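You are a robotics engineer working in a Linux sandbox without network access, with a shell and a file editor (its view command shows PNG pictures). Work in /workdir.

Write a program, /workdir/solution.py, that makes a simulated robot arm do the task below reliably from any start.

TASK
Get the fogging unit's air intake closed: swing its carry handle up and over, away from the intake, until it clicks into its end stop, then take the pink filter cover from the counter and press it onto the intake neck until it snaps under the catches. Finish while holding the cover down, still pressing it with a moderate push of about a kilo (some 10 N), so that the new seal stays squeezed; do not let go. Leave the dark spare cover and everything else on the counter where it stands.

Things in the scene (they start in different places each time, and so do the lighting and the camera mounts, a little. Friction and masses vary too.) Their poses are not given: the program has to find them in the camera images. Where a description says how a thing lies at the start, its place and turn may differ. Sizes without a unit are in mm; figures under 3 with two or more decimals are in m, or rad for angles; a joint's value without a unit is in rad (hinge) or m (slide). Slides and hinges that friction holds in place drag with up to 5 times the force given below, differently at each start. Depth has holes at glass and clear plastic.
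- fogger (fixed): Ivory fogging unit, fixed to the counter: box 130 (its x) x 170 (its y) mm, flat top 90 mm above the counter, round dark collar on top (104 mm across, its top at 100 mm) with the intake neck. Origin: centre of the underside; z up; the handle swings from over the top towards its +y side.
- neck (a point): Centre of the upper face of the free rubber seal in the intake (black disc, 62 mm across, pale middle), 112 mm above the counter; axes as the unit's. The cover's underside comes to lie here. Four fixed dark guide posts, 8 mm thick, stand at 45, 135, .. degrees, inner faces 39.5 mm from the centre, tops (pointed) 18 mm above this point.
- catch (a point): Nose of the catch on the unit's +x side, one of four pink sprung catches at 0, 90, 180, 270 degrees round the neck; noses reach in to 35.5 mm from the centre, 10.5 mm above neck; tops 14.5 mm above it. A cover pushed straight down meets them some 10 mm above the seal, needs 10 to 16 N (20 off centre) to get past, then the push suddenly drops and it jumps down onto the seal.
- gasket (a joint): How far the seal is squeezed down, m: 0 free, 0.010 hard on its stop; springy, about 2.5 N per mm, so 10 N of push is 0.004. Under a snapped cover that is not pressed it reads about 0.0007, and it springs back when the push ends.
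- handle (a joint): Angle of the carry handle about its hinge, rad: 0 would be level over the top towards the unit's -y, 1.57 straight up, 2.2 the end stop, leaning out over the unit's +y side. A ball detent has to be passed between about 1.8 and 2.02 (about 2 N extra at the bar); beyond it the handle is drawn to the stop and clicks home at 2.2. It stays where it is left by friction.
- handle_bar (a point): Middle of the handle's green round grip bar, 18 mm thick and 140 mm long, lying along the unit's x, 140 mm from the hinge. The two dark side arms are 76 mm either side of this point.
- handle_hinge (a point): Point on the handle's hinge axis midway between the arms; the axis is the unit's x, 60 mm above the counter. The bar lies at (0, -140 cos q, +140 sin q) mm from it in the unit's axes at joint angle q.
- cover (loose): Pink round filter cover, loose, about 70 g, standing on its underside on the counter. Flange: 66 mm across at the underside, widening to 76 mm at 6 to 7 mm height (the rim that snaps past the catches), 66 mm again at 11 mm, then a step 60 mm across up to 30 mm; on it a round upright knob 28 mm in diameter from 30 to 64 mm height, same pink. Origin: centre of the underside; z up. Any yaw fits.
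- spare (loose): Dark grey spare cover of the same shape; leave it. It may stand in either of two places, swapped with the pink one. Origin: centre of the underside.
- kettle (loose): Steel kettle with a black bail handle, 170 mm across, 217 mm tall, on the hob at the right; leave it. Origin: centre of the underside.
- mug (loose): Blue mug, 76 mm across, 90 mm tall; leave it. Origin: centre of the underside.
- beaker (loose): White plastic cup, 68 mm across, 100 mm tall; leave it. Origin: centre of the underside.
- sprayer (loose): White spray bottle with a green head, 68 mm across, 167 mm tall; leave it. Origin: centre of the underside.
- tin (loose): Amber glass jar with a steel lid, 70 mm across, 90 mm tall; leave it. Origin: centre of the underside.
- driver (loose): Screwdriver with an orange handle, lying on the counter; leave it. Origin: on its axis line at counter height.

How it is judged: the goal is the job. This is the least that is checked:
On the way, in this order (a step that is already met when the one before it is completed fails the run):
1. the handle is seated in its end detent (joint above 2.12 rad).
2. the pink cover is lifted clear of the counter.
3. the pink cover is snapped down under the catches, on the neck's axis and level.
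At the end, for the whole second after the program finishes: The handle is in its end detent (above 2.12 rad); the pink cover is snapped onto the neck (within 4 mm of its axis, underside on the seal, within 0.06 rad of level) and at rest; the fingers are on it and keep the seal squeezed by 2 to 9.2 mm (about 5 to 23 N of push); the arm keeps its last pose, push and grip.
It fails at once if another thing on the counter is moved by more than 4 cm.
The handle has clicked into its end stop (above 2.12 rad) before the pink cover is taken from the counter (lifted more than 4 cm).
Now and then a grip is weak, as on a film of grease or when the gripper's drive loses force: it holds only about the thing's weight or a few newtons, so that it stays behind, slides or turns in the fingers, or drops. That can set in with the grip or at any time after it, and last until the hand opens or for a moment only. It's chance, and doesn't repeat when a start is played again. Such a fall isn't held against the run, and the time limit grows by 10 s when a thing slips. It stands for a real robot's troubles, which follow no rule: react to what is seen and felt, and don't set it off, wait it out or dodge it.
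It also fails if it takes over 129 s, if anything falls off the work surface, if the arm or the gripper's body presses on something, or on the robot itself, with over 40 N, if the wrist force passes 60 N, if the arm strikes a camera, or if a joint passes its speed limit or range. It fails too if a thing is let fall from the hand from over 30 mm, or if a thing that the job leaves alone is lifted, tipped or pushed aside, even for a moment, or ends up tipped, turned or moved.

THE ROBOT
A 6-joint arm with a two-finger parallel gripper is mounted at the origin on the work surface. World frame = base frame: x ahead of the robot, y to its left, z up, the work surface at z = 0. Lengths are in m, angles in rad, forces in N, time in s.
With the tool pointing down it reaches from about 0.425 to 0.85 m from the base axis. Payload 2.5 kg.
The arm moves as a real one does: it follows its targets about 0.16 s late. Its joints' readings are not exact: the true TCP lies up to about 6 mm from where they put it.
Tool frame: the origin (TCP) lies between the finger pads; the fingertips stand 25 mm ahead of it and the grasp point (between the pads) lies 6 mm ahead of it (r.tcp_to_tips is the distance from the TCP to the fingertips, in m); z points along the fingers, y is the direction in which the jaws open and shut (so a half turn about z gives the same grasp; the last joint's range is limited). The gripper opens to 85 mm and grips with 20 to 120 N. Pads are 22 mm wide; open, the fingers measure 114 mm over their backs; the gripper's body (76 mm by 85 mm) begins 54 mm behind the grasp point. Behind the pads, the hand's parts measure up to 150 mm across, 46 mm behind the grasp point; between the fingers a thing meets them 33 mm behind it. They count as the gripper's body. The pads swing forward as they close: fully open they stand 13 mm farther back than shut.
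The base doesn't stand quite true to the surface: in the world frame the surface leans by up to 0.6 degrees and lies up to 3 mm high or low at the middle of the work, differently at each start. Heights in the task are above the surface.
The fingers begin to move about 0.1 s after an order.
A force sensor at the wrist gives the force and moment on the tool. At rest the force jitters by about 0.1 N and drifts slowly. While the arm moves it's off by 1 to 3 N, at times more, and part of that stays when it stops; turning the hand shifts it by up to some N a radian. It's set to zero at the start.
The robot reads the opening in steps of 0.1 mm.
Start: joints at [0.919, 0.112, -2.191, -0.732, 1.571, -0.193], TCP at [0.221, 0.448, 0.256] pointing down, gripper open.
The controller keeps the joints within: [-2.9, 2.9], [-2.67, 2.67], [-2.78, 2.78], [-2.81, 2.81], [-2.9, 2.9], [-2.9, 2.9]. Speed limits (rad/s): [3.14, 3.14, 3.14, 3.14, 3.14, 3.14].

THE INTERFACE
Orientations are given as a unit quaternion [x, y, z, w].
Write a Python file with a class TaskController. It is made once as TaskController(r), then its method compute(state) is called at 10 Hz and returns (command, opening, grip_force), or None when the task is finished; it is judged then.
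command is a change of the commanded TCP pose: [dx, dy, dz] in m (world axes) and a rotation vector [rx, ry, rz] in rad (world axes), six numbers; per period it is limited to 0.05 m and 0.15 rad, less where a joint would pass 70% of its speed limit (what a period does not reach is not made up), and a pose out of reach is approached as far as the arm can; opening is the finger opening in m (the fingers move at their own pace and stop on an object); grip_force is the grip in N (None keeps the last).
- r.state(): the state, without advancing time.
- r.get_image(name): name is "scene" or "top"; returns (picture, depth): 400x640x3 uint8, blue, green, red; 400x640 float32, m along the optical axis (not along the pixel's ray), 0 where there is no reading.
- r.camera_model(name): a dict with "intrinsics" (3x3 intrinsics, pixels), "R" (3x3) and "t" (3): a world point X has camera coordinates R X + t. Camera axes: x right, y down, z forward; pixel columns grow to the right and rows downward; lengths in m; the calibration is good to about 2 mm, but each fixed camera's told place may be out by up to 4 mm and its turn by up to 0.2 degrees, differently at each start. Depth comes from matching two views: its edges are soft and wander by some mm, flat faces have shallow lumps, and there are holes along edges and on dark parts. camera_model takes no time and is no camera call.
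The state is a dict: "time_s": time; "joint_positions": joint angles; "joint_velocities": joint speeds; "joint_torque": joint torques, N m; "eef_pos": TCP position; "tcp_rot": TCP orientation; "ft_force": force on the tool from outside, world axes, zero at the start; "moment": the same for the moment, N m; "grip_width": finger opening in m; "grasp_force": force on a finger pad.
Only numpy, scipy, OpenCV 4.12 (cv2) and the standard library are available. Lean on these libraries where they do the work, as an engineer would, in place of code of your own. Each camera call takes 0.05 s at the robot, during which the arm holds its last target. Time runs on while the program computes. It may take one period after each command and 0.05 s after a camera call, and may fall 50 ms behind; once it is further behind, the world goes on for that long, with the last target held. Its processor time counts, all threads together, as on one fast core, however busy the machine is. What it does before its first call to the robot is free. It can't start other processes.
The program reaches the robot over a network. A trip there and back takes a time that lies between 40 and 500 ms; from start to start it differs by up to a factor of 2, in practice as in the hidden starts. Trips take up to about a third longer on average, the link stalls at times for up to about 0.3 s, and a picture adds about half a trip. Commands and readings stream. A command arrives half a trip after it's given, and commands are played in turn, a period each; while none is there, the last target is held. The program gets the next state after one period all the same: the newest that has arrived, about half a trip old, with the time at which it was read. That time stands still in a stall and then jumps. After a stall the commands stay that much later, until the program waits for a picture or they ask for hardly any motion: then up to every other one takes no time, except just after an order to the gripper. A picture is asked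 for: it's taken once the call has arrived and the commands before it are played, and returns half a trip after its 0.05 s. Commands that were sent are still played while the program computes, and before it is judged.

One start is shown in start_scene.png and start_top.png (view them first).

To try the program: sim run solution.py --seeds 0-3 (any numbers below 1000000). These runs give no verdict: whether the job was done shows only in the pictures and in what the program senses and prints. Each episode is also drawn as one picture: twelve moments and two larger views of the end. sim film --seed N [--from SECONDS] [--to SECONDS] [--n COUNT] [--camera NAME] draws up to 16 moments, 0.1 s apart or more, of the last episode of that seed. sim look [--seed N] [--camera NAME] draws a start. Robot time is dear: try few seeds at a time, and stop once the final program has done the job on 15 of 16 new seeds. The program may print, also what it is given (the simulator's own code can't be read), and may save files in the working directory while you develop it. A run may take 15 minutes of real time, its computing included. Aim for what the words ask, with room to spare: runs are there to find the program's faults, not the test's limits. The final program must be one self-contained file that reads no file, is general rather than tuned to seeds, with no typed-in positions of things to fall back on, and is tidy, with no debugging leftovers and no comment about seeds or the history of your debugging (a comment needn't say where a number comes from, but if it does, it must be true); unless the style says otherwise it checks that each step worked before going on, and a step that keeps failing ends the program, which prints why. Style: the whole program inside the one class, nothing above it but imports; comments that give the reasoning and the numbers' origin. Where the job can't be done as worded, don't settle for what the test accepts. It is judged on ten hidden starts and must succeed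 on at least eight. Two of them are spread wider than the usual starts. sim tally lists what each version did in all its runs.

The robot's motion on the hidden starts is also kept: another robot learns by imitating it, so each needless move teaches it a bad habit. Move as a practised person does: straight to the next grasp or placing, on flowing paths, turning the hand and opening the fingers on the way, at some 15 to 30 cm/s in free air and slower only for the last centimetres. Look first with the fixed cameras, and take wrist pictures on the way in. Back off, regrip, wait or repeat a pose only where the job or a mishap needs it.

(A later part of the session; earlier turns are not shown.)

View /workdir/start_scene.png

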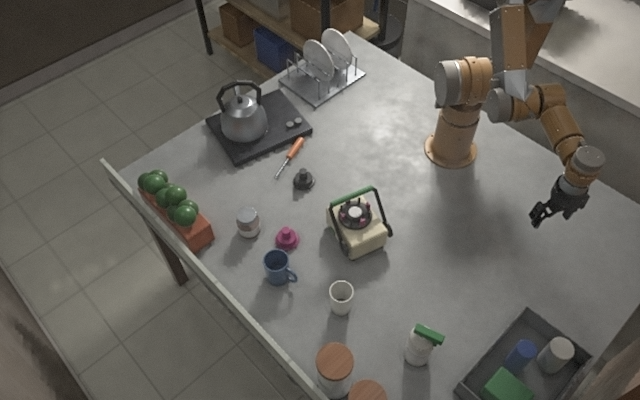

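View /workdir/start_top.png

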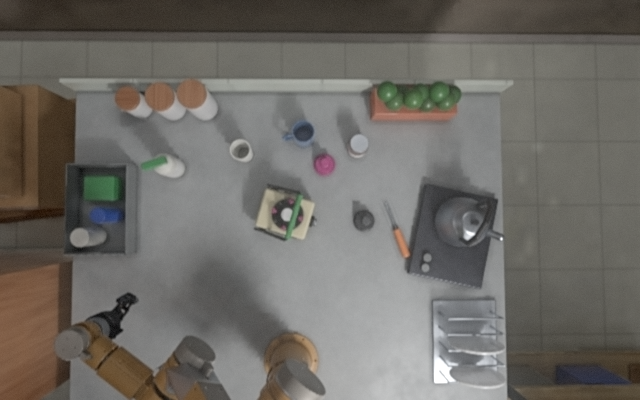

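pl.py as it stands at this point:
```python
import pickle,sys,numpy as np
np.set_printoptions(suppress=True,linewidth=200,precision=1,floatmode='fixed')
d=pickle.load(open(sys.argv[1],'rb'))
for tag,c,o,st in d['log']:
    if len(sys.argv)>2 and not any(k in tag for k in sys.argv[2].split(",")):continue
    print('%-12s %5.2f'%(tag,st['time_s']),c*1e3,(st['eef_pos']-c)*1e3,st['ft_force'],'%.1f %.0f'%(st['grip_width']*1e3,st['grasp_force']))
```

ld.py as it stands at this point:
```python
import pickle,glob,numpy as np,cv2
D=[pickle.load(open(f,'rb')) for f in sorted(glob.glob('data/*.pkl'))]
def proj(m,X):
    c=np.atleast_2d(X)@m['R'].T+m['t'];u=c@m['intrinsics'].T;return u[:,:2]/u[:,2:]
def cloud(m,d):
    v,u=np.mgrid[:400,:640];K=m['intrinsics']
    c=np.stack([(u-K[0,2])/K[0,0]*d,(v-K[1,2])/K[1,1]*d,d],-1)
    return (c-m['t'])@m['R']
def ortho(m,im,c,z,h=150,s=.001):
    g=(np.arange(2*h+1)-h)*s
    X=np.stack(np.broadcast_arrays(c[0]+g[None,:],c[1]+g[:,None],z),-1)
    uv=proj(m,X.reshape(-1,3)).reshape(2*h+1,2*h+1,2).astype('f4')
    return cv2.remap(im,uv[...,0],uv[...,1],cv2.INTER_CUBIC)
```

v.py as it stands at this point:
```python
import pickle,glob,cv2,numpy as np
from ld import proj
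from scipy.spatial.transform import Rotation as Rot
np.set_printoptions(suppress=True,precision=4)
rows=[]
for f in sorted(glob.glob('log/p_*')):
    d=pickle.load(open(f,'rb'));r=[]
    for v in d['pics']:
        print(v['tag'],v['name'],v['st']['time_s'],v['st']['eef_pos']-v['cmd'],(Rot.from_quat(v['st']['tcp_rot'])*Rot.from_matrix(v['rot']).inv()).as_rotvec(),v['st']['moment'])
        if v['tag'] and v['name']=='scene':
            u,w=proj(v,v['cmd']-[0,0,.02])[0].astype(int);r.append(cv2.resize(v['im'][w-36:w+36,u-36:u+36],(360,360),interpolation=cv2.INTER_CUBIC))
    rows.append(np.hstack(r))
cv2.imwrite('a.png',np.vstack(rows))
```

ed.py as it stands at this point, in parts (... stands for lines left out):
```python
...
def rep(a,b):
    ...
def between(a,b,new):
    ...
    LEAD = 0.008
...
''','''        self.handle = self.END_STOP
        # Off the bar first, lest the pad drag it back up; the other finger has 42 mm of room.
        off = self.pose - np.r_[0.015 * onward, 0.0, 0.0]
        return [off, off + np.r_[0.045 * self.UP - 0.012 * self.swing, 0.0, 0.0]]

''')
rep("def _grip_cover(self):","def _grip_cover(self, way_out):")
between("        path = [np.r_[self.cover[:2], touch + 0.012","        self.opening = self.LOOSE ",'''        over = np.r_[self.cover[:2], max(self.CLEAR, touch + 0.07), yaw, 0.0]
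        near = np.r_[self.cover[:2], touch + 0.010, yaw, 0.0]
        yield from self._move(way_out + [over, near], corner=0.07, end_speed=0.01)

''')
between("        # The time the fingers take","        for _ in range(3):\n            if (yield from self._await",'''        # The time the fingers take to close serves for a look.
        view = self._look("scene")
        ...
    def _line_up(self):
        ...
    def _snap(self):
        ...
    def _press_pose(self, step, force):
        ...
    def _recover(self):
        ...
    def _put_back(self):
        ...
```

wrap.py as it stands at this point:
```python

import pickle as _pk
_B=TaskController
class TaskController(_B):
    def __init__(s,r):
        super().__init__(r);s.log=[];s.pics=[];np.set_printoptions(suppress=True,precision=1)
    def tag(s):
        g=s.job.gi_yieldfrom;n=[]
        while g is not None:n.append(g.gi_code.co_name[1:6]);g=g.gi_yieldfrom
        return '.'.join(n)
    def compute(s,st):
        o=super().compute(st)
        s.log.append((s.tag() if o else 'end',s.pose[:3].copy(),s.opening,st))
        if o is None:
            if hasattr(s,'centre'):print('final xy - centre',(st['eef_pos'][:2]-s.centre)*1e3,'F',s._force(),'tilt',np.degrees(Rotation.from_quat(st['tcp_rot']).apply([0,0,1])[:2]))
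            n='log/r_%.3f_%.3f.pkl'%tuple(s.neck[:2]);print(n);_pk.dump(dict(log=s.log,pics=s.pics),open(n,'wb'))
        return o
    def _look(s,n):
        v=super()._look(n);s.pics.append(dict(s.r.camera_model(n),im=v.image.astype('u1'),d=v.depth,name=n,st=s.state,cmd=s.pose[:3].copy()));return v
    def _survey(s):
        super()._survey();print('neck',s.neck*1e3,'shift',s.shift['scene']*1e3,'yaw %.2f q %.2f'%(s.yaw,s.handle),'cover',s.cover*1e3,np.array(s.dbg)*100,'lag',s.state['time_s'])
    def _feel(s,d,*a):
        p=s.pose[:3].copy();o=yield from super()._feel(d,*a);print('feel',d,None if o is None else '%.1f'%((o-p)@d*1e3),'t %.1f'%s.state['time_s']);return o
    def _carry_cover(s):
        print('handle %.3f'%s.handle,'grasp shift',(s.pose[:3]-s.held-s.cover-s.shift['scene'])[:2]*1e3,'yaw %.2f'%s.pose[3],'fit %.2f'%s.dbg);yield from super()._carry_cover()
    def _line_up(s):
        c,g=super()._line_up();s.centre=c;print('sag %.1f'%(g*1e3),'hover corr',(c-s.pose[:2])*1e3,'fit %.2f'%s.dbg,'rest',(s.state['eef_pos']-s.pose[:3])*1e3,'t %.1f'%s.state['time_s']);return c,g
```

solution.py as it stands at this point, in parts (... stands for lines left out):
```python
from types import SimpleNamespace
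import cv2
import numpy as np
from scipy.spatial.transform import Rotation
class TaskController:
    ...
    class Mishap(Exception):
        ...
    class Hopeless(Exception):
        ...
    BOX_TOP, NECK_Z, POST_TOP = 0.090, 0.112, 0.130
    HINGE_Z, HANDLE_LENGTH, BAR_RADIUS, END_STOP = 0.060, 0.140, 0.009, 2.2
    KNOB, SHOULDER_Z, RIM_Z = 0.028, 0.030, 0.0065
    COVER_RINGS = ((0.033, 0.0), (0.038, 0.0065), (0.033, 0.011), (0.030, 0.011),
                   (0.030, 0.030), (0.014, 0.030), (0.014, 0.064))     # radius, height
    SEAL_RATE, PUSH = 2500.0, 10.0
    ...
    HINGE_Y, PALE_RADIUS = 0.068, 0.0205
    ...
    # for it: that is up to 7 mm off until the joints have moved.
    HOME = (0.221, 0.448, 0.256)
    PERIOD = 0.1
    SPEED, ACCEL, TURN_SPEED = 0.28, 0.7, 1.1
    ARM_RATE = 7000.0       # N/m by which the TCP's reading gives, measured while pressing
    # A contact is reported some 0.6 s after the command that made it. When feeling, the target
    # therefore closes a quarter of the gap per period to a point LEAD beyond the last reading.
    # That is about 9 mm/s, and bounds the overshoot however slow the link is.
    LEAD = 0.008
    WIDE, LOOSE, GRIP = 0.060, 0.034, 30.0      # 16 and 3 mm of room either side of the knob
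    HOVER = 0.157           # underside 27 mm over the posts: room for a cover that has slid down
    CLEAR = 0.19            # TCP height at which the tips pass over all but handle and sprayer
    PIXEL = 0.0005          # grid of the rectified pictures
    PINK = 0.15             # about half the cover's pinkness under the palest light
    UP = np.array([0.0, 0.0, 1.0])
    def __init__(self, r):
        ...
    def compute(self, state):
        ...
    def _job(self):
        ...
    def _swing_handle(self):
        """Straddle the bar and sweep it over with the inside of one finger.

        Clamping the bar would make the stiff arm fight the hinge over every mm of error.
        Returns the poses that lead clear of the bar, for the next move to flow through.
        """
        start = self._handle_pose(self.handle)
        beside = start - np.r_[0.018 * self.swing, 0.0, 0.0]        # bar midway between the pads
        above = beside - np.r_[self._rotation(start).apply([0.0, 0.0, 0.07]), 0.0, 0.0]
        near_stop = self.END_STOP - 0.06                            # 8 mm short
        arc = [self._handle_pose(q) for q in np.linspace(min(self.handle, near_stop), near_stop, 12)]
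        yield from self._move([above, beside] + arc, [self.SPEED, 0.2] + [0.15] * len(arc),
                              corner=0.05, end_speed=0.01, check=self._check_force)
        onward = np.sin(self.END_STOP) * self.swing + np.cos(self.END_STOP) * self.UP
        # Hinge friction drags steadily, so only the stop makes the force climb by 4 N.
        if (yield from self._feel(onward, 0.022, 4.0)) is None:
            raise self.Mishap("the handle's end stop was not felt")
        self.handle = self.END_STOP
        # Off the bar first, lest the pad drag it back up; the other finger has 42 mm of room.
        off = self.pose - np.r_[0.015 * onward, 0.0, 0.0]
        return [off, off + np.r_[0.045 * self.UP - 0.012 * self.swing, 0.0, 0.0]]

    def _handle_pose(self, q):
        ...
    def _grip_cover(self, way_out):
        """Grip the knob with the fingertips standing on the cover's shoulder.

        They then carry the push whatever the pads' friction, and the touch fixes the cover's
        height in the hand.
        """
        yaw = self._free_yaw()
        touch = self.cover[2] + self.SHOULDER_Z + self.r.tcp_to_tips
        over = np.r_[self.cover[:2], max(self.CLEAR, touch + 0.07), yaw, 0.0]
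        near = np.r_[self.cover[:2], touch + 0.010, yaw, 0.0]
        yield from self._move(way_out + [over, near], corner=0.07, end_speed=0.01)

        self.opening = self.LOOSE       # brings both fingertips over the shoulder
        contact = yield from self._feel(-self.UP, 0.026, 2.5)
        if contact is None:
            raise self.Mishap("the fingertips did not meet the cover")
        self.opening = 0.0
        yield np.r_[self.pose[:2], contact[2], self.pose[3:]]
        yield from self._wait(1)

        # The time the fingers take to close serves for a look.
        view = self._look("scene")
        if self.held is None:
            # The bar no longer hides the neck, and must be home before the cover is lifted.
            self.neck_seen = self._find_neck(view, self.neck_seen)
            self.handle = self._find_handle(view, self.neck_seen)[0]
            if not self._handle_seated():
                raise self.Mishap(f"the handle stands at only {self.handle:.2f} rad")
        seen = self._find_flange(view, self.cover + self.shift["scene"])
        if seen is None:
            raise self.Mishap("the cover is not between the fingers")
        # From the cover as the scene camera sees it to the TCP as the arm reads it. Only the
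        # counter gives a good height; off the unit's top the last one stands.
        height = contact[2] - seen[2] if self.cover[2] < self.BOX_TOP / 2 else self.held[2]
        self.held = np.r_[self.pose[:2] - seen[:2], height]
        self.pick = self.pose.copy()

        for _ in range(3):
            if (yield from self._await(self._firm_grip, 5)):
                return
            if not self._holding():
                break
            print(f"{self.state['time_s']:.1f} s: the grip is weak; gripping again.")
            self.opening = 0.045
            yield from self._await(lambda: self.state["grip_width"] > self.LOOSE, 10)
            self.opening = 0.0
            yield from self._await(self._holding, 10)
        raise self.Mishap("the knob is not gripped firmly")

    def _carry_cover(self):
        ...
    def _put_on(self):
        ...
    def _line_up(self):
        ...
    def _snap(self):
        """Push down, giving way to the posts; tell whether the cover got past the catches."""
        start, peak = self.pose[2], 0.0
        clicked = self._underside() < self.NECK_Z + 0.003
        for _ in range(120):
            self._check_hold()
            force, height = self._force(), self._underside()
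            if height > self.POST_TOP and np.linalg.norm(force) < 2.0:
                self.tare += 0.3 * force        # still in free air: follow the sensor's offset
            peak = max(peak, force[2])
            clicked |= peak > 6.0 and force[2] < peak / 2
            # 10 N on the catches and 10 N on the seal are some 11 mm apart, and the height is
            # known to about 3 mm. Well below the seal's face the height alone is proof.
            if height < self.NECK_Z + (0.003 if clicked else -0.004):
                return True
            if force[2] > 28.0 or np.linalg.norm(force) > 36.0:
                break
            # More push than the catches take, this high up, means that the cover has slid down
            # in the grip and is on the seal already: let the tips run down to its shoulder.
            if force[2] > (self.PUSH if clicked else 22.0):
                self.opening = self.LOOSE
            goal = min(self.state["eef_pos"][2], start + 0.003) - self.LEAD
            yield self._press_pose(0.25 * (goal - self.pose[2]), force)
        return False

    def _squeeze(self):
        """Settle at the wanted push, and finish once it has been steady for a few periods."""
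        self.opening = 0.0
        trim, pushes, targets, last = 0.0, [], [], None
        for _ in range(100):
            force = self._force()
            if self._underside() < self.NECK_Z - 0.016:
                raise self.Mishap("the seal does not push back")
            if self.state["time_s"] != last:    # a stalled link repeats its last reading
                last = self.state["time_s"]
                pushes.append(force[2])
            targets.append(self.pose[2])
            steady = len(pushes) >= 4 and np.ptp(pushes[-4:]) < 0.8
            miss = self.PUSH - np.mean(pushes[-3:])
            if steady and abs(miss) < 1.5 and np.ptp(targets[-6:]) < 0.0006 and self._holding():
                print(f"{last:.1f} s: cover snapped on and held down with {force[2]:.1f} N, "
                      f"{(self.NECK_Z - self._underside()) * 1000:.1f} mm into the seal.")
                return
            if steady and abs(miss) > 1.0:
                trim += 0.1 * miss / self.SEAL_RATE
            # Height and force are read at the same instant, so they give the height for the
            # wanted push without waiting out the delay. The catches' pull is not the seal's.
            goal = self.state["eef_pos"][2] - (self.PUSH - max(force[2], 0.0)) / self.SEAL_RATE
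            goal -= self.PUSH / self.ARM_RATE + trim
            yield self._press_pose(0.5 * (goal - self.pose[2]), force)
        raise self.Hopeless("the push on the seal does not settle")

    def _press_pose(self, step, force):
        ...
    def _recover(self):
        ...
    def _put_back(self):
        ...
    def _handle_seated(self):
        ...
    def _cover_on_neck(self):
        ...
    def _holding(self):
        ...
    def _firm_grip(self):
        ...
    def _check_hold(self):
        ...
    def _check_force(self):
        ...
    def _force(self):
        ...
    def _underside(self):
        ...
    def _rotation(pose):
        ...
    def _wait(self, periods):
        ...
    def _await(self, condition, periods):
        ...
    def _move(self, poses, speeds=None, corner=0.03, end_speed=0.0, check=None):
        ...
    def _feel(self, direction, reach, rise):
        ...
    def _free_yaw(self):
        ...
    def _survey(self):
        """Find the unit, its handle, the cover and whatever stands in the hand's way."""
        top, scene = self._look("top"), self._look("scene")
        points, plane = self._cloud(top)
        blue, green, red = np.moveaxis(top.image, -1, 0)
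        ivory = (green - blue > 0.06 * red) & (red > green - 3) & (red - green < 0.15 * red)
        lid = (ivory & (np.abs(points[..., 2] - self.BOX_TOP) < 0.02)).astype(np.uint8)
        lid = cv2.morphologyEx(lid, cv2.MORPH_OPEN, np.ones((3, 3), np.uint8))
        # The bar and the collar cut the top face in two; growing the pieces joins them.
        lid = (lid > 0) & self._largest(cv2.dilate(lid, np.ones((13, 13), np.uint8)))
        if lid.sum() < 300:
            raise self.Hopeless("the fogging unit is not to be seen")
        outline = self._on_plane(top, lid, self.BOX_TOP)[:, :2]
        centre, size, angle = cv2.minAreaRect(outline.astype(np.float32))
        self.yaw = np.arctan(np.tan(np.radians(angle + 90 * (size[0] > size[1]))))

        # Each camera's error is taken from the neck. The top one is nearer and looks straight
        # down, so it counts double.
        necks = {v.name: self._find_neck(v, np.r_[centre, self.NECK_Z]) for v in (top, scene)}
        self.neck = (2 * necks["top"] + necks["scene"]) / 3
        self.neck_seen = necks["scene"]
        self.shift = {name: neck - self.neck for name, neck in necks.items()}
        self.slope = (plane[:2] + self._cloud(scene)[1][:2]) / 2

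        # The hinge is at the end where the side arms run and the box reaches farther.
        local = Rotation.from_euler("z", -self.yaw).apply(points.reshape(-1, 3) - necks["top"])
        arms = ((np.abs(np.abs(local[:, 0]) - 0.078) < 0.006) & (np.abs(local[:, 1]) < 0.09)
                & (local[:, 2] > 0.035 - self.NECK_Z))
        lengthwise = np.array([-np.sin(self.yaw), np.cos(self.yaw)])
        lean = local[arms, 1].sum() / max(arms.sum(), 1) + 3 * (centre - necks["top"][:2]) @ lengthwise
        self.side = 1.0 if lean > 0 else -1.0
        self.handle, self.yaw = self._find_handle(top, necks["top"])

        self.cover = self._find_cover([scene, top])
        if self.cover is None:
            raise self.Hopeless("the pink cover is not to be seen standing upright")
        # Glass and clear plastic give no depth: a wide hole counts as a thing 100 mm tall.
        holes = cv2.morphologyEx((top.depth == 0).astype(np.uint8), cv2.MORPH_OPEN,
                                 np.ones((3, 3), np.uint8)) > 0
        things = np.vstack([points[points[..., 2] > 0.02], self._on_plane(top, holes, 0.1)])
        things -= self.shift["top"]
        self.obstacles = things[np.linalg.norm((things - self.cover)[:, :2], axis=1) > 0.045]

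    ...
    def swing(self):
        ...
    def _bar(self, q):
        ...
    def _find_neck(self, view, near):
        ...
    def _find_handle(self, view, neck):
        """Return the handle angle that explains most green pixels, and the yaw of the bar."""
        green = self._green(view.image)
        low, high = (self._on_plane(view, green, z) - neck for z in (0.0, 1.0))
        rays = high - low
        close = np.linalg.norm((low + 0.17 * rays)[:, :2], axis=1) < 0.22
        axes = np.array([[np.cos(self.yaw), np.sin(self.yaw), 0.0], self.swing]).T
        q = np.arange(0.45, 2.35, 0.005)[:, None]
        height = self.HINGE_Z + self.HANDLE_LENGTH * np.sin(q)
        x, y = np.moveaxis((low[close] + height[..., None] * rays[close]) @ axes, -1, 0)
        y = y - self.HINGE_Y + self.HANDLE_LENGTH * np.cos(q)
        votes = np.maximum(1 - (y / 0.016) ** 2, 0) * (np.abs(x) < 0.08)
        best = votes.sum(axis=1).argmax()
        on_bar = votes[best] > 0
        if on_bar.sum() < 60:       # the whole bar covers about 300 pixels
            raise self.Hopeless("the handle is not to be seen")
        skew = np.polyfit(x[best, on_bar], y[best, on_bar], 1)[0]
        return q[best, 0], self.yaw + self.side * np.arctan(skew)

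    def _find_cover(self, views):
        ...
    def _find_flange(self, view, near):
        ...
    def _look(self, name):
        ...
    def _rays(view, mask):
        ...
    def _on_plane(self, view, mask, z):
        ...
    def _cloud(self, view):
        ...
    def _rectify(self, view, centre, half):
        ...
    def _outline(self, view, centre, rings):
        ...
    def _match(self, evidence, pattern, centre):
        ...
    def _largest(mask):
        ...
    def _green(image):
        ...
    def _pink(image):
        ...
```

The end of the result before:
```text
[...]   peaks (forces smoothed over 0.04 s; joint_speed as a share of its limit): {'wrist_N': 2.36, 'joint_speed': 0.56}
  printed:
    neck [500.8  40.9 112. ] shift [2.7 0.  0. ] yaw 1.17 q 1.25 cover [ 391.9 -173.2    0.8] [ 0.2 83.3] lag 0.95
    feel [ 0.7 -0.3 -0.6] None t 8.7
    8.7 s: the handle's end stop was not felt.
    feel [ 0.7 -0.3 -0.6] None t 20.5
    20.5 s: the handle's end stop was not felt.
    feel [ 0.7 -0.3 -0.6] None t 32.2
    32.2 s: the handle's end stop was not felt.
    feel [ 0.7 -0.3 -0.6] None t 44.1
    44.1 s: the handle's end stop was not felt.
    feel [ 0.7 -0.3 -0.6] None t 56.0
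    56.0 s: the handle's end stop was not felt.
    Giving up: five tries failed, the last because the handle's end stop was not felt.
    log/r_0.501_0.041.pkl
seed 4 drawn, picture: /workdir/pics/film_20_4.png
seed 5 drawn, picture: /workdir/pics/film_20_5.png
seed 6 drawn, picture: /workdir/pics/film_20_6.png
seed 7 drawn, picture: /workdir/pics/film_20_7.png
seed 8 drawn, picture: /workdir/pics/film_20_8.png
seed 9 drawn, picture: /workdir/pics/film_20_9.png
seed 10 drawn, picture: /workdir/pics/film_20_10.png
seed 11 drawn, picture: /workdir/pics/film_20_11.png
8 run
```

```bash
cd /workdir; python3 pl.py log/r_0.549_0.080.pkl grip_.feel,grip_.wa,carry,put_o,squee,end | awk 'NR<45 || /snap|squee|end/'; cat > v.py <<'E'
import pickle,cv2,numpy as np
from ld import proj
r=[]
for f in ('0.512_0.077','0.501_0.041'):
    v=pickle.load(open('log/r_%s.pkl'%f,'rb'))['pics'][0];u,w=proj(v,[.51,.05,.1])[0].astype(int);r.append(cv2.resize(v['im'][w-60:w+60,u-60:u+60],(480,480),interpolation=cv2.INTER_CUBIC))
cv2.imwrite('a.png',np.hstack(r))
E
python3 v.py
```

View /workdir/a.png

```bash
cd /workdir; python3 pl.py log/r_0.531_-0.002.pkl feel,grip_.wa,snap
```

```text
grip_.feel.feel  9.53 [ 562.1 -183.2   63.4] [ 5.1  4.7 93.0] [ 0.6 -2.6  0.1] 60.0 0
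grip_.feel.feel  9.62 [ 562.1 -183.2   62.4] [ 2.9 -0.0 68.2] [ 0.5 -2.4  0.1] 60.0 0
grip_.feel.feel  9.70 [ 562.1 -183.2   61.7] [ 2.0 -0.9 49.8] [ 0.9 -2.0 -1.1] 60.0 0
grip_.feel.feel  9.81 [ 562.1 -183.2   61.2] [ 1.1 -1.0 27.8] [ 1.6 -2.4  0.4] 60.0 0
grip_.feel.feel  9.92 [ 562.1 -183.2   60.8] [ 0.0 -0.5 13.0] [ 0.2 -0.9 -0.3] 60.0 0
grip_.feel.feel 10.03 [ 562.1 -183.2   60.5] [ 0.4 -0.6  7.1] [ 1.1 -1.9 -0.3] 55.3 0
grip_.feel.feel 10.12 [ 562.1 -183.2   59.7] [ 0.8 -0.8  5.9] [ 0.9 -1.6  0.3] 41.9 0
grip_.feel.feel 10.22 [ 562.1 -183.2   58.9] [ 0.8 -0.8  5.5] [ 1.1 -1.8  0.6] 34.0 0
grip_.feel.feel 10.32 [ 562.1 -183.2   57.9] [ 0.6 -0.6  5.1] [ 0.7 -1.9 -0.0] 34.0 0
grip_.feel.feel 10.43 [ 562.1 -183.2   57.0] [ 0.6 -0.2  5.2] [ 0.7 -1.8 -0.1] 34.0 0
grip_.feel.feel 10.48 [ 562.1 -183.2   56.2] [ 0.5 -0.1  5.6] [ 0.9 -1.4  0.2] 34.0 0
grip_.feel.feel 10.57 [ 562.1 -183.2   55.5] [0.5 0.1 5.8] [ 1.0 -2.0  0.4] 34.0 0
grip_.feel.feel 10.73 [ 562.1 -183.2   54.7] [0.7 0.1 5.7] [ 0.2 -1.7  2.2] 34.0 1
grip_.wait   10.92 [ 562.1 -183.2   60.4] [ 1.8 -0.4 -0.0] [-1.4 -0.6 10.1] 34.0 5
carry.carry.move 11.03 [ 562.1 -183.2   63.6] [ 2.5 -0.7 -3.3] [-2.6 -0.1 14.3] 34.0 7
carry.carry.move 11.62 [ 562.1 -183.2   73.2] [  1.6  -0.3 -12.1] [ 2.3 -2.2  4.0] 27.3 34
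carry.carry.move 11.73 [ 562.1 -183.2   89.2] [  1.3  -0.1 -28.1] [ 2.3 -2.2  4.4] 27.3 34
carry.carry.move 11.84 [ 562.1 -183.2  111.6] [  1.0  -0.0 -50.5] [ 2.7 -2.6  5.0] 27.3 34
carry.carry.move 11.93 [ 562.1 -183.2  138.3] [  0.0   0.5 -77.0] [ 2.0 -2.5  2.2] 27.3 34
carry.carry.move 12.03 [ 562.1 -183.2  165.1] [  -2.0    1.5 -101.0] [-0.0 -1.6 -2.3] 27.3 34
carry.carry.move 12.12 [ 562.5 -180.7  191.7] [  -1.5   -1.5 -116.6] [ 1.2 -2.1 -0.6] 27.3 34
carry.carry.move 12.20 [ 564.0 -171.0  212.7] [  -2.8  -11.2 -125.5] [ 1.2 -1.5 -0.8] 27.3 34
carry.carry.move 12.22 [ 566.1 -154.9  226.0] [  -4.9  -27.4 -134.1] [ 0.9 -1.3 -1.4] 27.3 34
carry.carry.move 12.43 [ 568.5 -130.9  232.4] [ -7.4 -51.2 -92.9] [-0.5 -1.4 -0.8] 27.3 34
carry.carry.move 12.53 [ 569.9 -104.2  231.9] [ -6.6 -78.9 -70.1] [ 1.2 -1.7  2.1] 27.3 34
carry.carry.move 12.62 [570.0 -77.5 229.9] [ -10.0 -104.2  -64.5] [ 1.3 -3.6 -3.2] 27.3 34
carry.carry.move 12.70 [568.9 -50.8 227.9] [  -9.3 -128.6  -48.6] [-1.4 -2.3 -1.8] 27.3 34
carry.carry.move 12.83 [566.5 -24.2 225.9] [  -3.2 -145.2  -17.1] [-0.7 -2.5 -0.2] 27.3 34
carry.carry.move 12.93 [562.9   2.2 223.8] [   2.4 -155.7   -1.3] [ 1.0 -2.6  0.8] 27.3 34
carry.carry.move 13.04 [558.0  28.4 221.8] [  10.2 -157.7    8.9] [ 1.2 -3.6 -1.4] 27.3 34
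carry.carry.move 13.14 [553.0  50.2 220.0] [  16.0 -153.5   10.9] [ 2.8 -0.1 -0.4] 27.3 34
carry.carry.move 13.23 [548.8  65.6 218.8] [  19.4 -144.4    9.9] [ 1.9 -2.0 -1.6] 27.3 34
carry.carry.move 13.34 [546.1  74.7 218.1] [  21.1 -124.8    8.8] [ 2.0 -3.3 -2.2] 27.3 34
carry.carry.move 13.44 [545.2  77.9 217.8] [  19.7 -101.5    7.1] [-0.1 -2.0 -1.3] 27.3 34
carry.carry.wait 13.53 [545.2  77.9 217.8] [ 16.7 -79.5   5.4] [ 0.2 -0.2 -2.4] 27.3 34
put_o.move   13.63 [545.5  78.0 214.6] [ 11.4 -52.3   6.4] [ 2.0  0.0 -1.5] 27.3 34
put_o.move   14.28 [546.6  78.6 205.2] [-1.0 -1.0 13.1] [ 0.9 -2.0 -0.9] 27.0 32
put_o.move   14.38 [547.7  79.1 194.9] [-2.1 -1.4 23.5] [ 0.8 -1.8 -0.8] 27.0 32
put_o.move   14.49 [548.2  79.4 190.8] [-2.5 -1.5 27.7] [ 1.1 -1.8 -0.6] 27.0 32
put_o.snap   14.56 [548.2  79.4 189.6] [-1.9 -1.3 28.8] [ 1.1 -1.9  0.1] 27.0 32
put_o.snap   14.59 [548.2  79.4 188.6] [-1.9 -1.3 29.0] [ 1.3 -1.6 -0.2] 27.0 32
put_o.snap   14.59 [548.2  79.4 187.9] [-1.9 -1.3 29.7] [ 1.3 -1.6 -0.2] 27.0 32
put_o.snap   14.86 [548.2  79.4 187.4] [-0.8 -0.2  9.9] [ 0.8 -2.2 -1.8] 27.0 32
put_o.snap   14.98 [548.2  79.4 186.4] [-0.3  0.2  5.0] [ 0.7 -1.9 -1.1] 27.0 32
put_o.snap   15.07 [548.2  79.4 185.6] [0.5 0.3 5.7] [ 1.1 -1.9 -0.5] 27.0 32
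put_o.snap   15.19 [548.2  79.4 184.8] [0.6 0.3 5.6] [ 1.2 -1.8 -1.0] 27.0 32
put_o.snap   15.29 [548.2  79.4 184.0] [0.8 0.3 5.7] [ 1.4 -2.0  0.5] 27.0 32
put_o.snap   15.38 [548.2  79.4 183.3] [1.1 0.2 5.9] [ 1.5 -2.0  1.8] 27.0 32
put_o.snap   15.47 [548.2  79.4 182.7] [1.3 0.0 6.2] [ 1.4 -3.0  3.3] 27.0 32
put_o.snap   15.60 [548.2  79.4 182.1] [ 1.6 -0.1  6.0] [ 2.3 -3.7  4.9] 27.0 33
put_o.snap   15.69 [548.2  79.3 181.4] [ 1.6 -0.1  6.0] [ 0.5 -3.5  8.3] 27.0 33
put_o.snap   15.79 [548.2  79.3 180.8] [ 1.9 -0.0  6.3] [-0.5 -3.5 11.0] 27.0 33
put_o.snap   15.87 [548.1  79.3 180.3] [2.1 0.0 6.5] [-0.9 -3.5 11.6] 27.0 33
put_o.snap   15.99 [548.1  79.3 179.6] [1.6 0.2 5.7] [ 1.8 -2.1  3.8] 27.0 32
put_o.snap   16.07 [548.2  79.3 178.5] [0.5 0.2 4.6] [ 3.1 -2.0 -0.4] 27.0 32
put_o.snap   16.18 [548.2  79.3 177.3] [-0.1 -0.0  4.3] [ 3.2 -4.1 -1.9] 27.0 32
put_o.snap   16.26 [548.2  79.3 176.2] [-0.2 -0.0  4.8] [ 3.4 -4.1 -2.6] 27.0 32
put_o.snap   16.38 [548.3  79.3 175.2] [-0.2  0.0  5.1] [ 3.6 -3.9 -4.1] 27.0 32
put_o.snap   16.48 [548.3  79.2 174.4] [-0.3  0.0  5.4] [ 3.4 -3.7 -5.0] 27.0 32
put_o.snap   16.57 [548.3  79.2 173.6] [-0.2  0.1  5.7] [ 3.2 -3.9 -4.5] 27.0 32
put_o.snap   16.69 [548.3  79.2 172.9] [0.4 0.2 5.9] [ 2.9 -4.1 -2.4] 27.0 32
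put_o.snap   16.79 [548.3  79.2 172.3] [0.9 0.5 6.1] [ 2.1 -3.3  0.6] 27.0 32
put_o.snap   16.87 [548.3  79.2 171.7] [1.1 0.6 6.2] [ 0.7 -3.3  3.5] 27.0 32
put_o.snap   16.99 [548.3  79.2 171.0] [1.1 0.6 5.8] [-0.3 -3.6  5.6] 27.0 32
put_o.snap   17.05 [548.3  79.2 170.3] [1.2 0.6 6.0] [-0.9 -3.6  6.8] 27.0 33
put_o.snap   17.05 [548.3  79.2 169.8] [1.2 0.6 6.5] [-0.9 -3.6  6.8] 27.0 33
squee        17.27 [548.2  79.2 171.0] [1.5 0.6 4.0] [-3.0 -3.2 10.0] 27.0 33
squee        17.36 [548.1  79.2 172.2] [1.8 0.7 2.5] [-3.4 -3.0 10.8] 27.0 33
squee        17.48 [548.0  79.2 172.9] [2.0 0.7 1.1] [-3.8 -3.1 11.9] 27.0 33
squee        17.59 [547.8  79.2 173.4] [2.5 0.7 0.3] [-3.7 -2.8 13.0] 27.0 33
squee        17.66 [547.7  79.2 173.5] [ 2.7  0.7 -0.1] [-4.3 -2.7 13.4] 27.0 33
squee        17.79 [547.5  79.2 173.5] [ 2.9  0.7 -0.4] [-4.3 -2.9 13.9] 27.0 33
squee        17.89 [547.4  79.2 173.6] [ 3.0  0.8 -0.2] [-2.9 -2.8 13.4] 27.0 33
squee        17.98 [547.4  79.2 173.6] [2.9 0.8 0.4] [-1.6 -2.4 11.9] 27.0 33
squee        18.09 [547.4  79.2 173.6] [2.8 0.8 1.1] [-0.1 -2.5 10.2] 27.0 33
squee        18.19 [547.4  79.2 173.7] [2.7 0.8 1.5] [ 0.5 -2.5  9.2] 27.0 33
squee        18.29 [547.4  79.2 173.7] [2.6 0.8 1.8] [ 1.1 -2.5  8.4] 27.0 33
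squee        18.38 [547.4  79.2 173.7] [2.6 0.8 1.8] [ 1.1 -2.4  8.4] 27.0 33
squee        18.47 [547.4  79.2 173.7] [2.6 0.8 1.8] [ 1.4 -2.2  8.3] 27.0 33
end          18.55 [547.4  79.2 173.7] [2.6 0.8 1.9] [ 1.7 -2.5  8.1] 27.0 33
```

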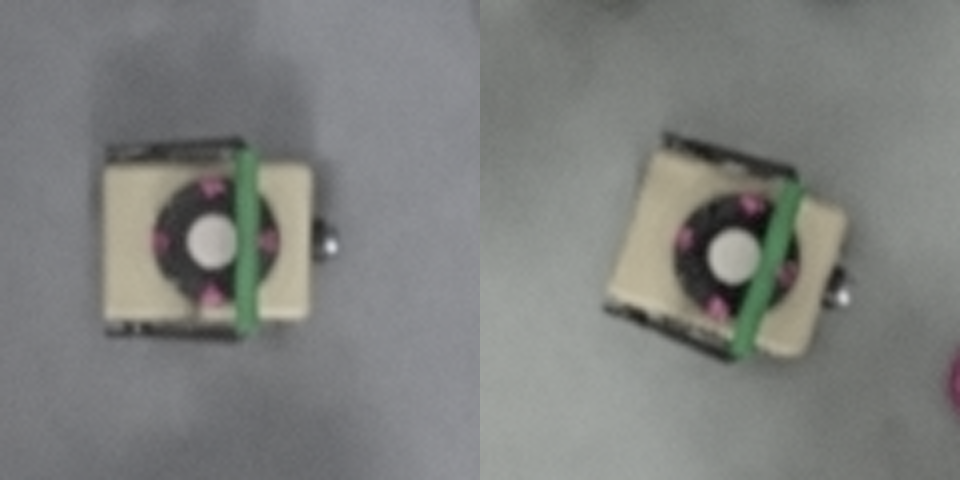

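```text
swing.feel.feel  5.92 [581.7 155.1 183.2] [-18.2 -64.4  24.5] [-1.5 -3.1  3.3] 60.0 2
swing.feel.feel  6.02 [582.0 155.9 182.7] [-14.3 -51.0  22.4] [ 0.1 -2.2  4.3] 60.0 2
swing.feel.feel  6.10 [582.1 156.4 182.2] [-11.3 -40.1  19.3] [-1.7 -2.8  5.2] 60.0 3
swing.feel.feel  6.22 [582.3 156.8 181.9] [ -7.2 -24.9  13.1] [ 1.1 -1.8  3.6] 60.0 2
swing.feel.feel  6.26 [582.4 157.1 181.7] [ -5.9 -20.0  10.7] [ 0.0 -1.8  3.3] 60.0 2
swing.feel.feel  6.35 [582.4 157.4 181.5] [ -3.6 -10.7   5.8] [-0.5 -1.2  2.1] 60.0 2
swing.feel.feel  6.52 [582.7 158.1 180.9] [-1.7 -4.2  2.3] [ 0.2 -0.8  1.3] 60.0 2
swing.feel.feel  6.59 [582.9 158.9 180.3] [-1.6 -4.0  2.4] [-1.0 -0.9  0.8] 60.0 2
swing.feel.feel  6.72 [583.2 159.8 179.7] [-1.5 -3.8  2.5] [-1.3 -1.2 -0.1] 60.0 2
swing.feel.feel  6.83 [583.5 160.6 179.1] [-1.5 -3.9  2.7] [-1.8 -1.2 -0.2] 60.0 2
swing.feel.feel  6.88 [583.7 161.2 178.6] [-1.6 -4.3  3.0] [-1.7 -1.0 -0.7] 60.0 2
swing.feel.feel  7.00 [583.9 161.8 178.1] [-1.6 -4.4  3.2] [-2.8 -1.5 -0.7] 60.0 2
swing.feel.feel  7.08 [584.0 162.4 177.7] [-1.6 -4.5  3.4] [-3.1 -1.3 -1.3] 60.0 2
swing.feel.feel  7.22 [584.2 163.0 177.2] [-1.5 -4.1  3.2] [-4.0 -1.1 -1.0] 60.0 2
swing.feel.feel  7.30 [584.4 163.7 176.7] [-1.4 -4.1  3.3] [-3.6 -1.1 -0.6] 60.0 2
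swing.feel.feel  7.42 [584.7 164.4 176.1] [-1.4 -3.8  3.2] [-4.2 -0.5 -0.7] 60.0 2
swing.feel.feel  7.53 [584.9 165.2 175.6] [-1.3 -3.7  3.2] [-4.0 -0.5 -0.4] 60.0 2
swing.feel.feel  7.62 [585.1 165.9 175.0] [-1.4 -3.8  3.4] [-4.5 -0.4 -0.3] 60.0 2
swing.feel.feel  7.72 [585.4 166.6 174.5] [-1.4 -3.8  3.4] [-4.2 -0.2 -0.7] 60.0 2
swing.feel.feel  7.82 [585.6 167.2 174.0] [-1.4 -4.1  3.6] [-7.2 -1.8  2.5] 60.0 3
grip_.feel.feel 10.10 [ 628.8 -162.9   63.3] [  2.8  15.0 106.4] [-1.2  1.5 -0.1] 60.0 0
grip_.feel.feel 10.20 [ 628.8 -162.9   62.3] [ 3.2  4.1 85.7] [0.8 2.4 1.9] 60.0 0
grip_.feel.feel 10.32 [ 628.8 -162.9   61.6] [ 2.2  0.4 55.6] [ 0.2  1.6 -2.3] 60.0 0
grip_.feel.feel 10.43 [ 628.8 -162.9   61.1] [ 1.3  0.1 31.6] [ 0.3  2.3 -1.5] 60.0 0
grip_.feel.feel 10.51 [ 628.8 -162.9   60.7] [ 0.3  0.5 17.8] [-0.7  1.6 -2.3] 60.0 0
grip_.feel.feel 10.60 [ 628.8 -162.9   60.4] [0.1 0.5 9.0] [ 0.2  1.4 -1.4] 60.0 0
grip_.feel.feel 10.70 [ 628.8 -162.9   59.8] [0.7 0.1 6.2] [ 0.4  1.8 -0.3] 50.5 0
grip_.feel.feel 10.78 [ 628.8 -162.9   59.1] [ 1.0 -0.1  5.9] [ 0.1  1.7 -0.4] 38.1 0
grip_.feel.feel 10.89 [ 628.8 -162.9   58.2] [ 1.0 -0.1  5.5] [-0.0  1.9  0.2] 34.0 0
grip_.feel.feel 10.95 [ 628.8 -162.9   57.5] [ 0.9 -0.1  5.7] [0.4 2.1 0.2] 34.0 0
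grip_.feel.feel 11.11 [ 628.8 -162.9   56.5] [0.6 0.0 5.2] [ 0.2  1.9 -0.1] 34.0 0
grip_.feel.feel 11.22 [ 628.8 -162.9   55.7] [ 0.6 -0.0  5.6] [-0.1  2.0  0.8] 34.0 0
grip_.wait   11.43 [ 628.8 -162.9   61.3] [ 1.4 -0.4 -0.0] [-1.2  2.7  6.8] 34.0 3
put_o.snap   14.88 [529.0  -2.0 190.6] [-0.9 -0.7 29.0] [ 0.3  1.8 -0.8] 27.3 34
put_o.snap   14.95 [529.0  -2.0 189.7] [-0.9 -0.7 30.0] [ 0.1  1.9 -0.3] 27.3 34
put_o.snap   15.03 [529.0  -2.0 188.9] [-0.6 -0.7 29.6] [ 0.4  2.0 -0.3] 27.3 34
put_o.snap   15.20 [529.0  -2.0 188.4] [ 0.0 -0.3 20.0] [ 0.8  1.5 -0.5] 27.3 34
put_o.snap   15.28 [529.0  -2.0 188.0] [-0.3 -0.0 11.9] [ 0.3  1.1 -0.6] 27.3 34
put_o.snap   15.38 [529.0  -2.0 187.4] [-0.3  0.3  6.1] [ 0.9  1.9 -0.8] 27.3 34
put_o.snap   15.49 [529.0  -2.0 186.4] [0.4 0.2 5.1] [ 0.2  2.3 -0.5] 27.3 34
put_o.snap   15.60 [529.0  -2.0 185.5] [0.6 0.2 5.2] [ 0.2  2.0 -0.2] 27.3 34
put_o.snap   15.66 [529.0  -2.0 184.6] [0.6 0.3 5.5] [ 0.2  1.7 -0.6] 27.3 34
put_o.snap   15.76 [529.0  -2.0 183.8] [0.6 0.3 5.6] [ 0.4  2.0 -0.5] 27.3 34
put_o.snap   15.90 [529.0  -2.0 183.0] [0.5 0.3 5.6] [ 0.2  1.6 -0.3] 27.3 34
put_o.snap   15.98 [529.0  -2.0 182.3] [0.5 0.3 5.8] [ 0.1  1.7 -0.5] 27.3 34
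put_o.snap   16.08 [529.0  -2.0 181.5] [0.5 0.3 5.7] [-0.1  1.8 -0.3] 27.3 34
put_o.snap   16.17 [529.0  -2.0 180.7] [0.5 0.3 5.6] [-0.1  2.0 -0.3] 27.3 34
put_o.snap   16.27 [529.0  -2.0 179.9] [0.4 0.3 5.5] [-0.0  1.7 -0.7] 27.3 34
put_o.snap   16.38 [529.0  -2.0 179.1] [0.6 0.3 5.6] [0.3 1.8 0.1] 27.3 34
put_o.snap   16.49 [529.0  -2.0 178.4] [0.9 0.2 5.8] [1.1 1.3 1.2] 27.3 34
put_o.snap   16.59 [529.0  -2.0 177.7] [1.2 0.1 6.0] [2.0 1.2 1.9] 27.3 35
put_o.snap   16.69 [529.0  -2.0 177.0] [1.2 0.1 6.0] [2.6 1.5 3.0] 27.3 35
put_o.snap   16.80 [529.0  -2.0 176.3] [1.3 0.1 6.0] [2.5 1.1 5.2] 27.3 36
put_o.snap   16.90 [529.0  -2.0 175.7] [ 1.5 -0.2  6.1] [2.2 0.4 7.2] 27.3 36
put_o.snap   16.98 [529.0  -2.0 175.1] [ 1.7 -0.2  6.3] [1.6 0.7 8.8] 27.3 37
put_o.snap   17.10 [529.0  -2.0 174.6] [ 2.0 -0.1  6.4] [ 0.3  1.3 10.3] 27.3 37
put_o.snap   17.20 [529.0  -2.0 174.1] [ 2.3 -0.2  6.5] [ 0.6  1.0 11.5] 27.3 37
put_o.snap   17.30 [529.0  -2.0 173.6] [ 2.4 -0.2  6.5] [ 1.1  1.1 10.0] 27.3 36
put_o.snap   17.38 [529.0  -2.0 172.9] [ 1.7 -0.1  5.8] [3.1 1.4 6.1] 27.3 35
put_o.snap   17.47 [529.0  -2.0 172.0] [1.2 0.1 5.3] [ 1.6 -0.5  0.5] 27.1 34
```

```bash
cd /workdir; cat > ed0.py <<'E'
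s=open('solution.py').read()
def rep(a,b):
    global s
    assert s.count(a)==1,a
    s=s.replace(a,b)
def between(a,b,new):
    global s
    i=s.index(a);j=s.index(b,i);s=s[:i]+new+s[j:]
E
cat ed0.py - > ed.py <<'E'
between("        # The bar and the collar cut","        # Each camera's error",'''        if lid.sum() < 300:         # some 1300 pixels of the top face are in plain view
            raise self.Hopeless("the fogging unit is not to be seen")
        # Bar and collar may cut the top face in two, so take all of it near the largest piece.
        piece = self._on_plane(top, self._largest(lid), self.BOX_TOP).mean(axis=0)
        face = self._on_plane(top, lid, self.BOX_TOP)
        middle = face[np.linalg.norm(face - piece, axis=1) < 0.16, :2].mean(axis=0)

''')
rep("np.r_[centre, self.NECK_Z]) for v","np.r_[middle, self.NECK_Z]) for v")
rep('''        # The hinge is at the end''','''        face = face[np.linalg.norm(face - necks["top"], axis=1) < 0.12, :2]
        centre, size, angle = cv2.minAreaRect(face.astype(np.float32))
        self.yaw = np.arctan(np.tan(np.radians(angle + 90 * (size[0] > size[1]))))
        self.size = size
        # The hinge is at the end''')
rep("on_bar.sum() < 60: ","on_bar.sum() < 120:")
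rep("near_stop = self.END_STOP - 0.06                            # 8 mm short","near_stop = self.END_STOP - 0.05                            # 7 mm short")
rep("touch + 0.010","touch + 0.012")
rep("self._feel(-self.UP, 0.026, 2.5)","self._feel(-self.UP, 0.024, 2.5)")
rep("That is about 9 mm/s, and","That is about 7 mm/s, and")
rep("LEAD = 0.008","LEAD = 0.0065")
rep("        start, peak = self.pose[2], 0.0\n","        start, peak, dip = self.pose[2], 0.0, np.inf\n")
between("            # 10 N on the catches and","            yield self._press_pose(0.25",'''            dip = min(dip, force[2]) if clicked else np.inf
            # 10 N on the catches and 10 N on the seal are some 11 mm apart, and the height is
            # known to about 3 mm. Well below the seal's face the height alone is proof.
            if height < self.NECK_Z + (0.003 if clicked else -0.004):
                return True
            if force[2] > 28.0 or np.linalg.norm(force) > 36.0:
                break
            # A push that grows again after the click, or beyond what the catches take, this high
            # up: the cover has slid in the grip. Let the tips run down to its shoulder.
            if force[2] > np.clip(dip + 4.0, 3.0, 22.0):
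                self.opening = self.LOOSE
            # Catches and seal are softer than a hard stop, which allows a longer lead.
            goal = min(self.state["eef_pos"][2], start + 0.003) - 1.3 * self.LEAD
''')
rep('''        self.opening = 0.0
        trim,''','''        trim,''')
rep('''            if self.state["time_s"] != last: ''','''            if force[2] > self.PUSH / 2 and not self._holding():
                self.opening = 0.0              # loosened, and the tips now carry the push
            if self.state["time_s"] != last: ''')
rep('''            if steady and abs(miss) < 1.5 and np.ptp(targets[-6:]) < 0.0006 and self._holding():''','''            still = np.ptp(targets[-6:]) < 0.0006 and self.opening == 0.0
            if steady and still and abs(miss) < 1.5 and self._holding():''')
open('solution.py','w').write(s)
E
python3 ed.py; cat > off4.py <<'E'
import pickle,glob,numpy as np,sys
from solution import TaskController as T
np.set_printoptions(suppress=True,precision=1)
for f in sorted(glob.glob('log/r_*')):
    P=pickle.load(open(f,'rb'))['pics']
    class Q:
        i=0;tcp_to_tips=.025
        def get_image(s,n):s.v=P[s.i];s.i+=1;return s.v['im'],s.v['d']
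        def camera_model(s,n):return s.v
        def state(s):return s.v['st']
    class V(T):
        sc=[]
        def _match(s,e,p,c):
            o=super()._match(e,p,c);s.sc.append(o[1]/abs(p).sum());return o
    c=V(Q());c.compute(P[0]['st']);print(f,c.neck*1e3,'yaw %.2f q %.2f'%(c.yaw,c.handle),c.side,np.array(c.size)*1e3,c.cover*1e3,np.array(c.sc)*100)
E
python3 off4.py
```

```text
log/r_0.501_0.041.pkl [500.4  40.  112. ] yaw -0.32 q 0.80 1.0 [173.  147.1] [ 391.9 -173.2    0.8] [58.5 79.2 83.3 91.3]
log/r_0.512_0.077.pkl [511.8  76.2 112. ] yaw 0.03 q 0.79 1.0 [163.6 133.5] [ 526.2 -254.2   -1.9] [59.9 68.6 92.1 95.2]
log/r_0.516_0.050.pkl [515.7  50.1 112. ] yaw -0.29 q 1.03 1.0 [170.2 136.2] [ 567.  -153.1   -1.6] [55.6 62.3 94.9 97.1]
log/r_0.517_0.031.pkl [517.2  31.  112. ] yaw -0.32 q 1.06 1.0 [167.8 141.5] [ 566.3 -140.5   -1. ] [56.1 64.3 92.  95. ]
log/r_0.531_-0.002.pkl [531.7  -2.7 112. ] yaw -0.31 q 0.87 1.0 [166.1 141.5] [ 628.8 -162.9   -0.5] [59.2 79.8 90.3 96.1]
log/r_0.535_0.018.pkl [534.8  18.1 112. ] yaw -0.34 q 1.04 1.0 [170.  142.2] [ 412.  -136.2   -0.5] [56.9 71.6 87.9 93.9]
log/r_0.535_0.090.pkl [534.5  90.3 112. ] yaw 0.19 q 1.02 1.0 [137.6 175.5] [ 570.4 -237.8   -0.5] [59.6 65.6 96.  99. ]
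log/r_0.537_0.047.pkl [537.3  47.3 112. ] yaw -0.05 q 0.86 1.0 [170.8 135. ] [ 661.5 -222.4    1.2] [59.  67.1 89.1 96.3]
log/r_0.541_0.026.pkl [541.2  26.1 112. ] yaw -0.20 q 0.77 1.0 [165.3 145.1] [ 507.2 -246.3   -1.7] [61.6 77.8 89.8 97.8]
log/r_0.549_0.080.pkl [549.2  79.7 112. ] yaw -0.19 q 1.03 1.0 [172.4 141.7] [ 562.1 -183.2   -0.4] [58.1 60.3 84.9 95.6]
log/r_0.556_0.042.pkl [556.   42.4 112. ] yaw 0.27 q 1.02 1.0 [137.4 166.9] [ 491.2 -184.3    0.7] [56.  64.7 89.7 96.7]
log/r_0.558_0.070.pkl [557.9  70.2 112. ] yaw -0.21 q 0.95 1.0 [163.2 146.6] [ 558.6 -304.5    0.8] [54.7 67.9 87.7 95. ]
```

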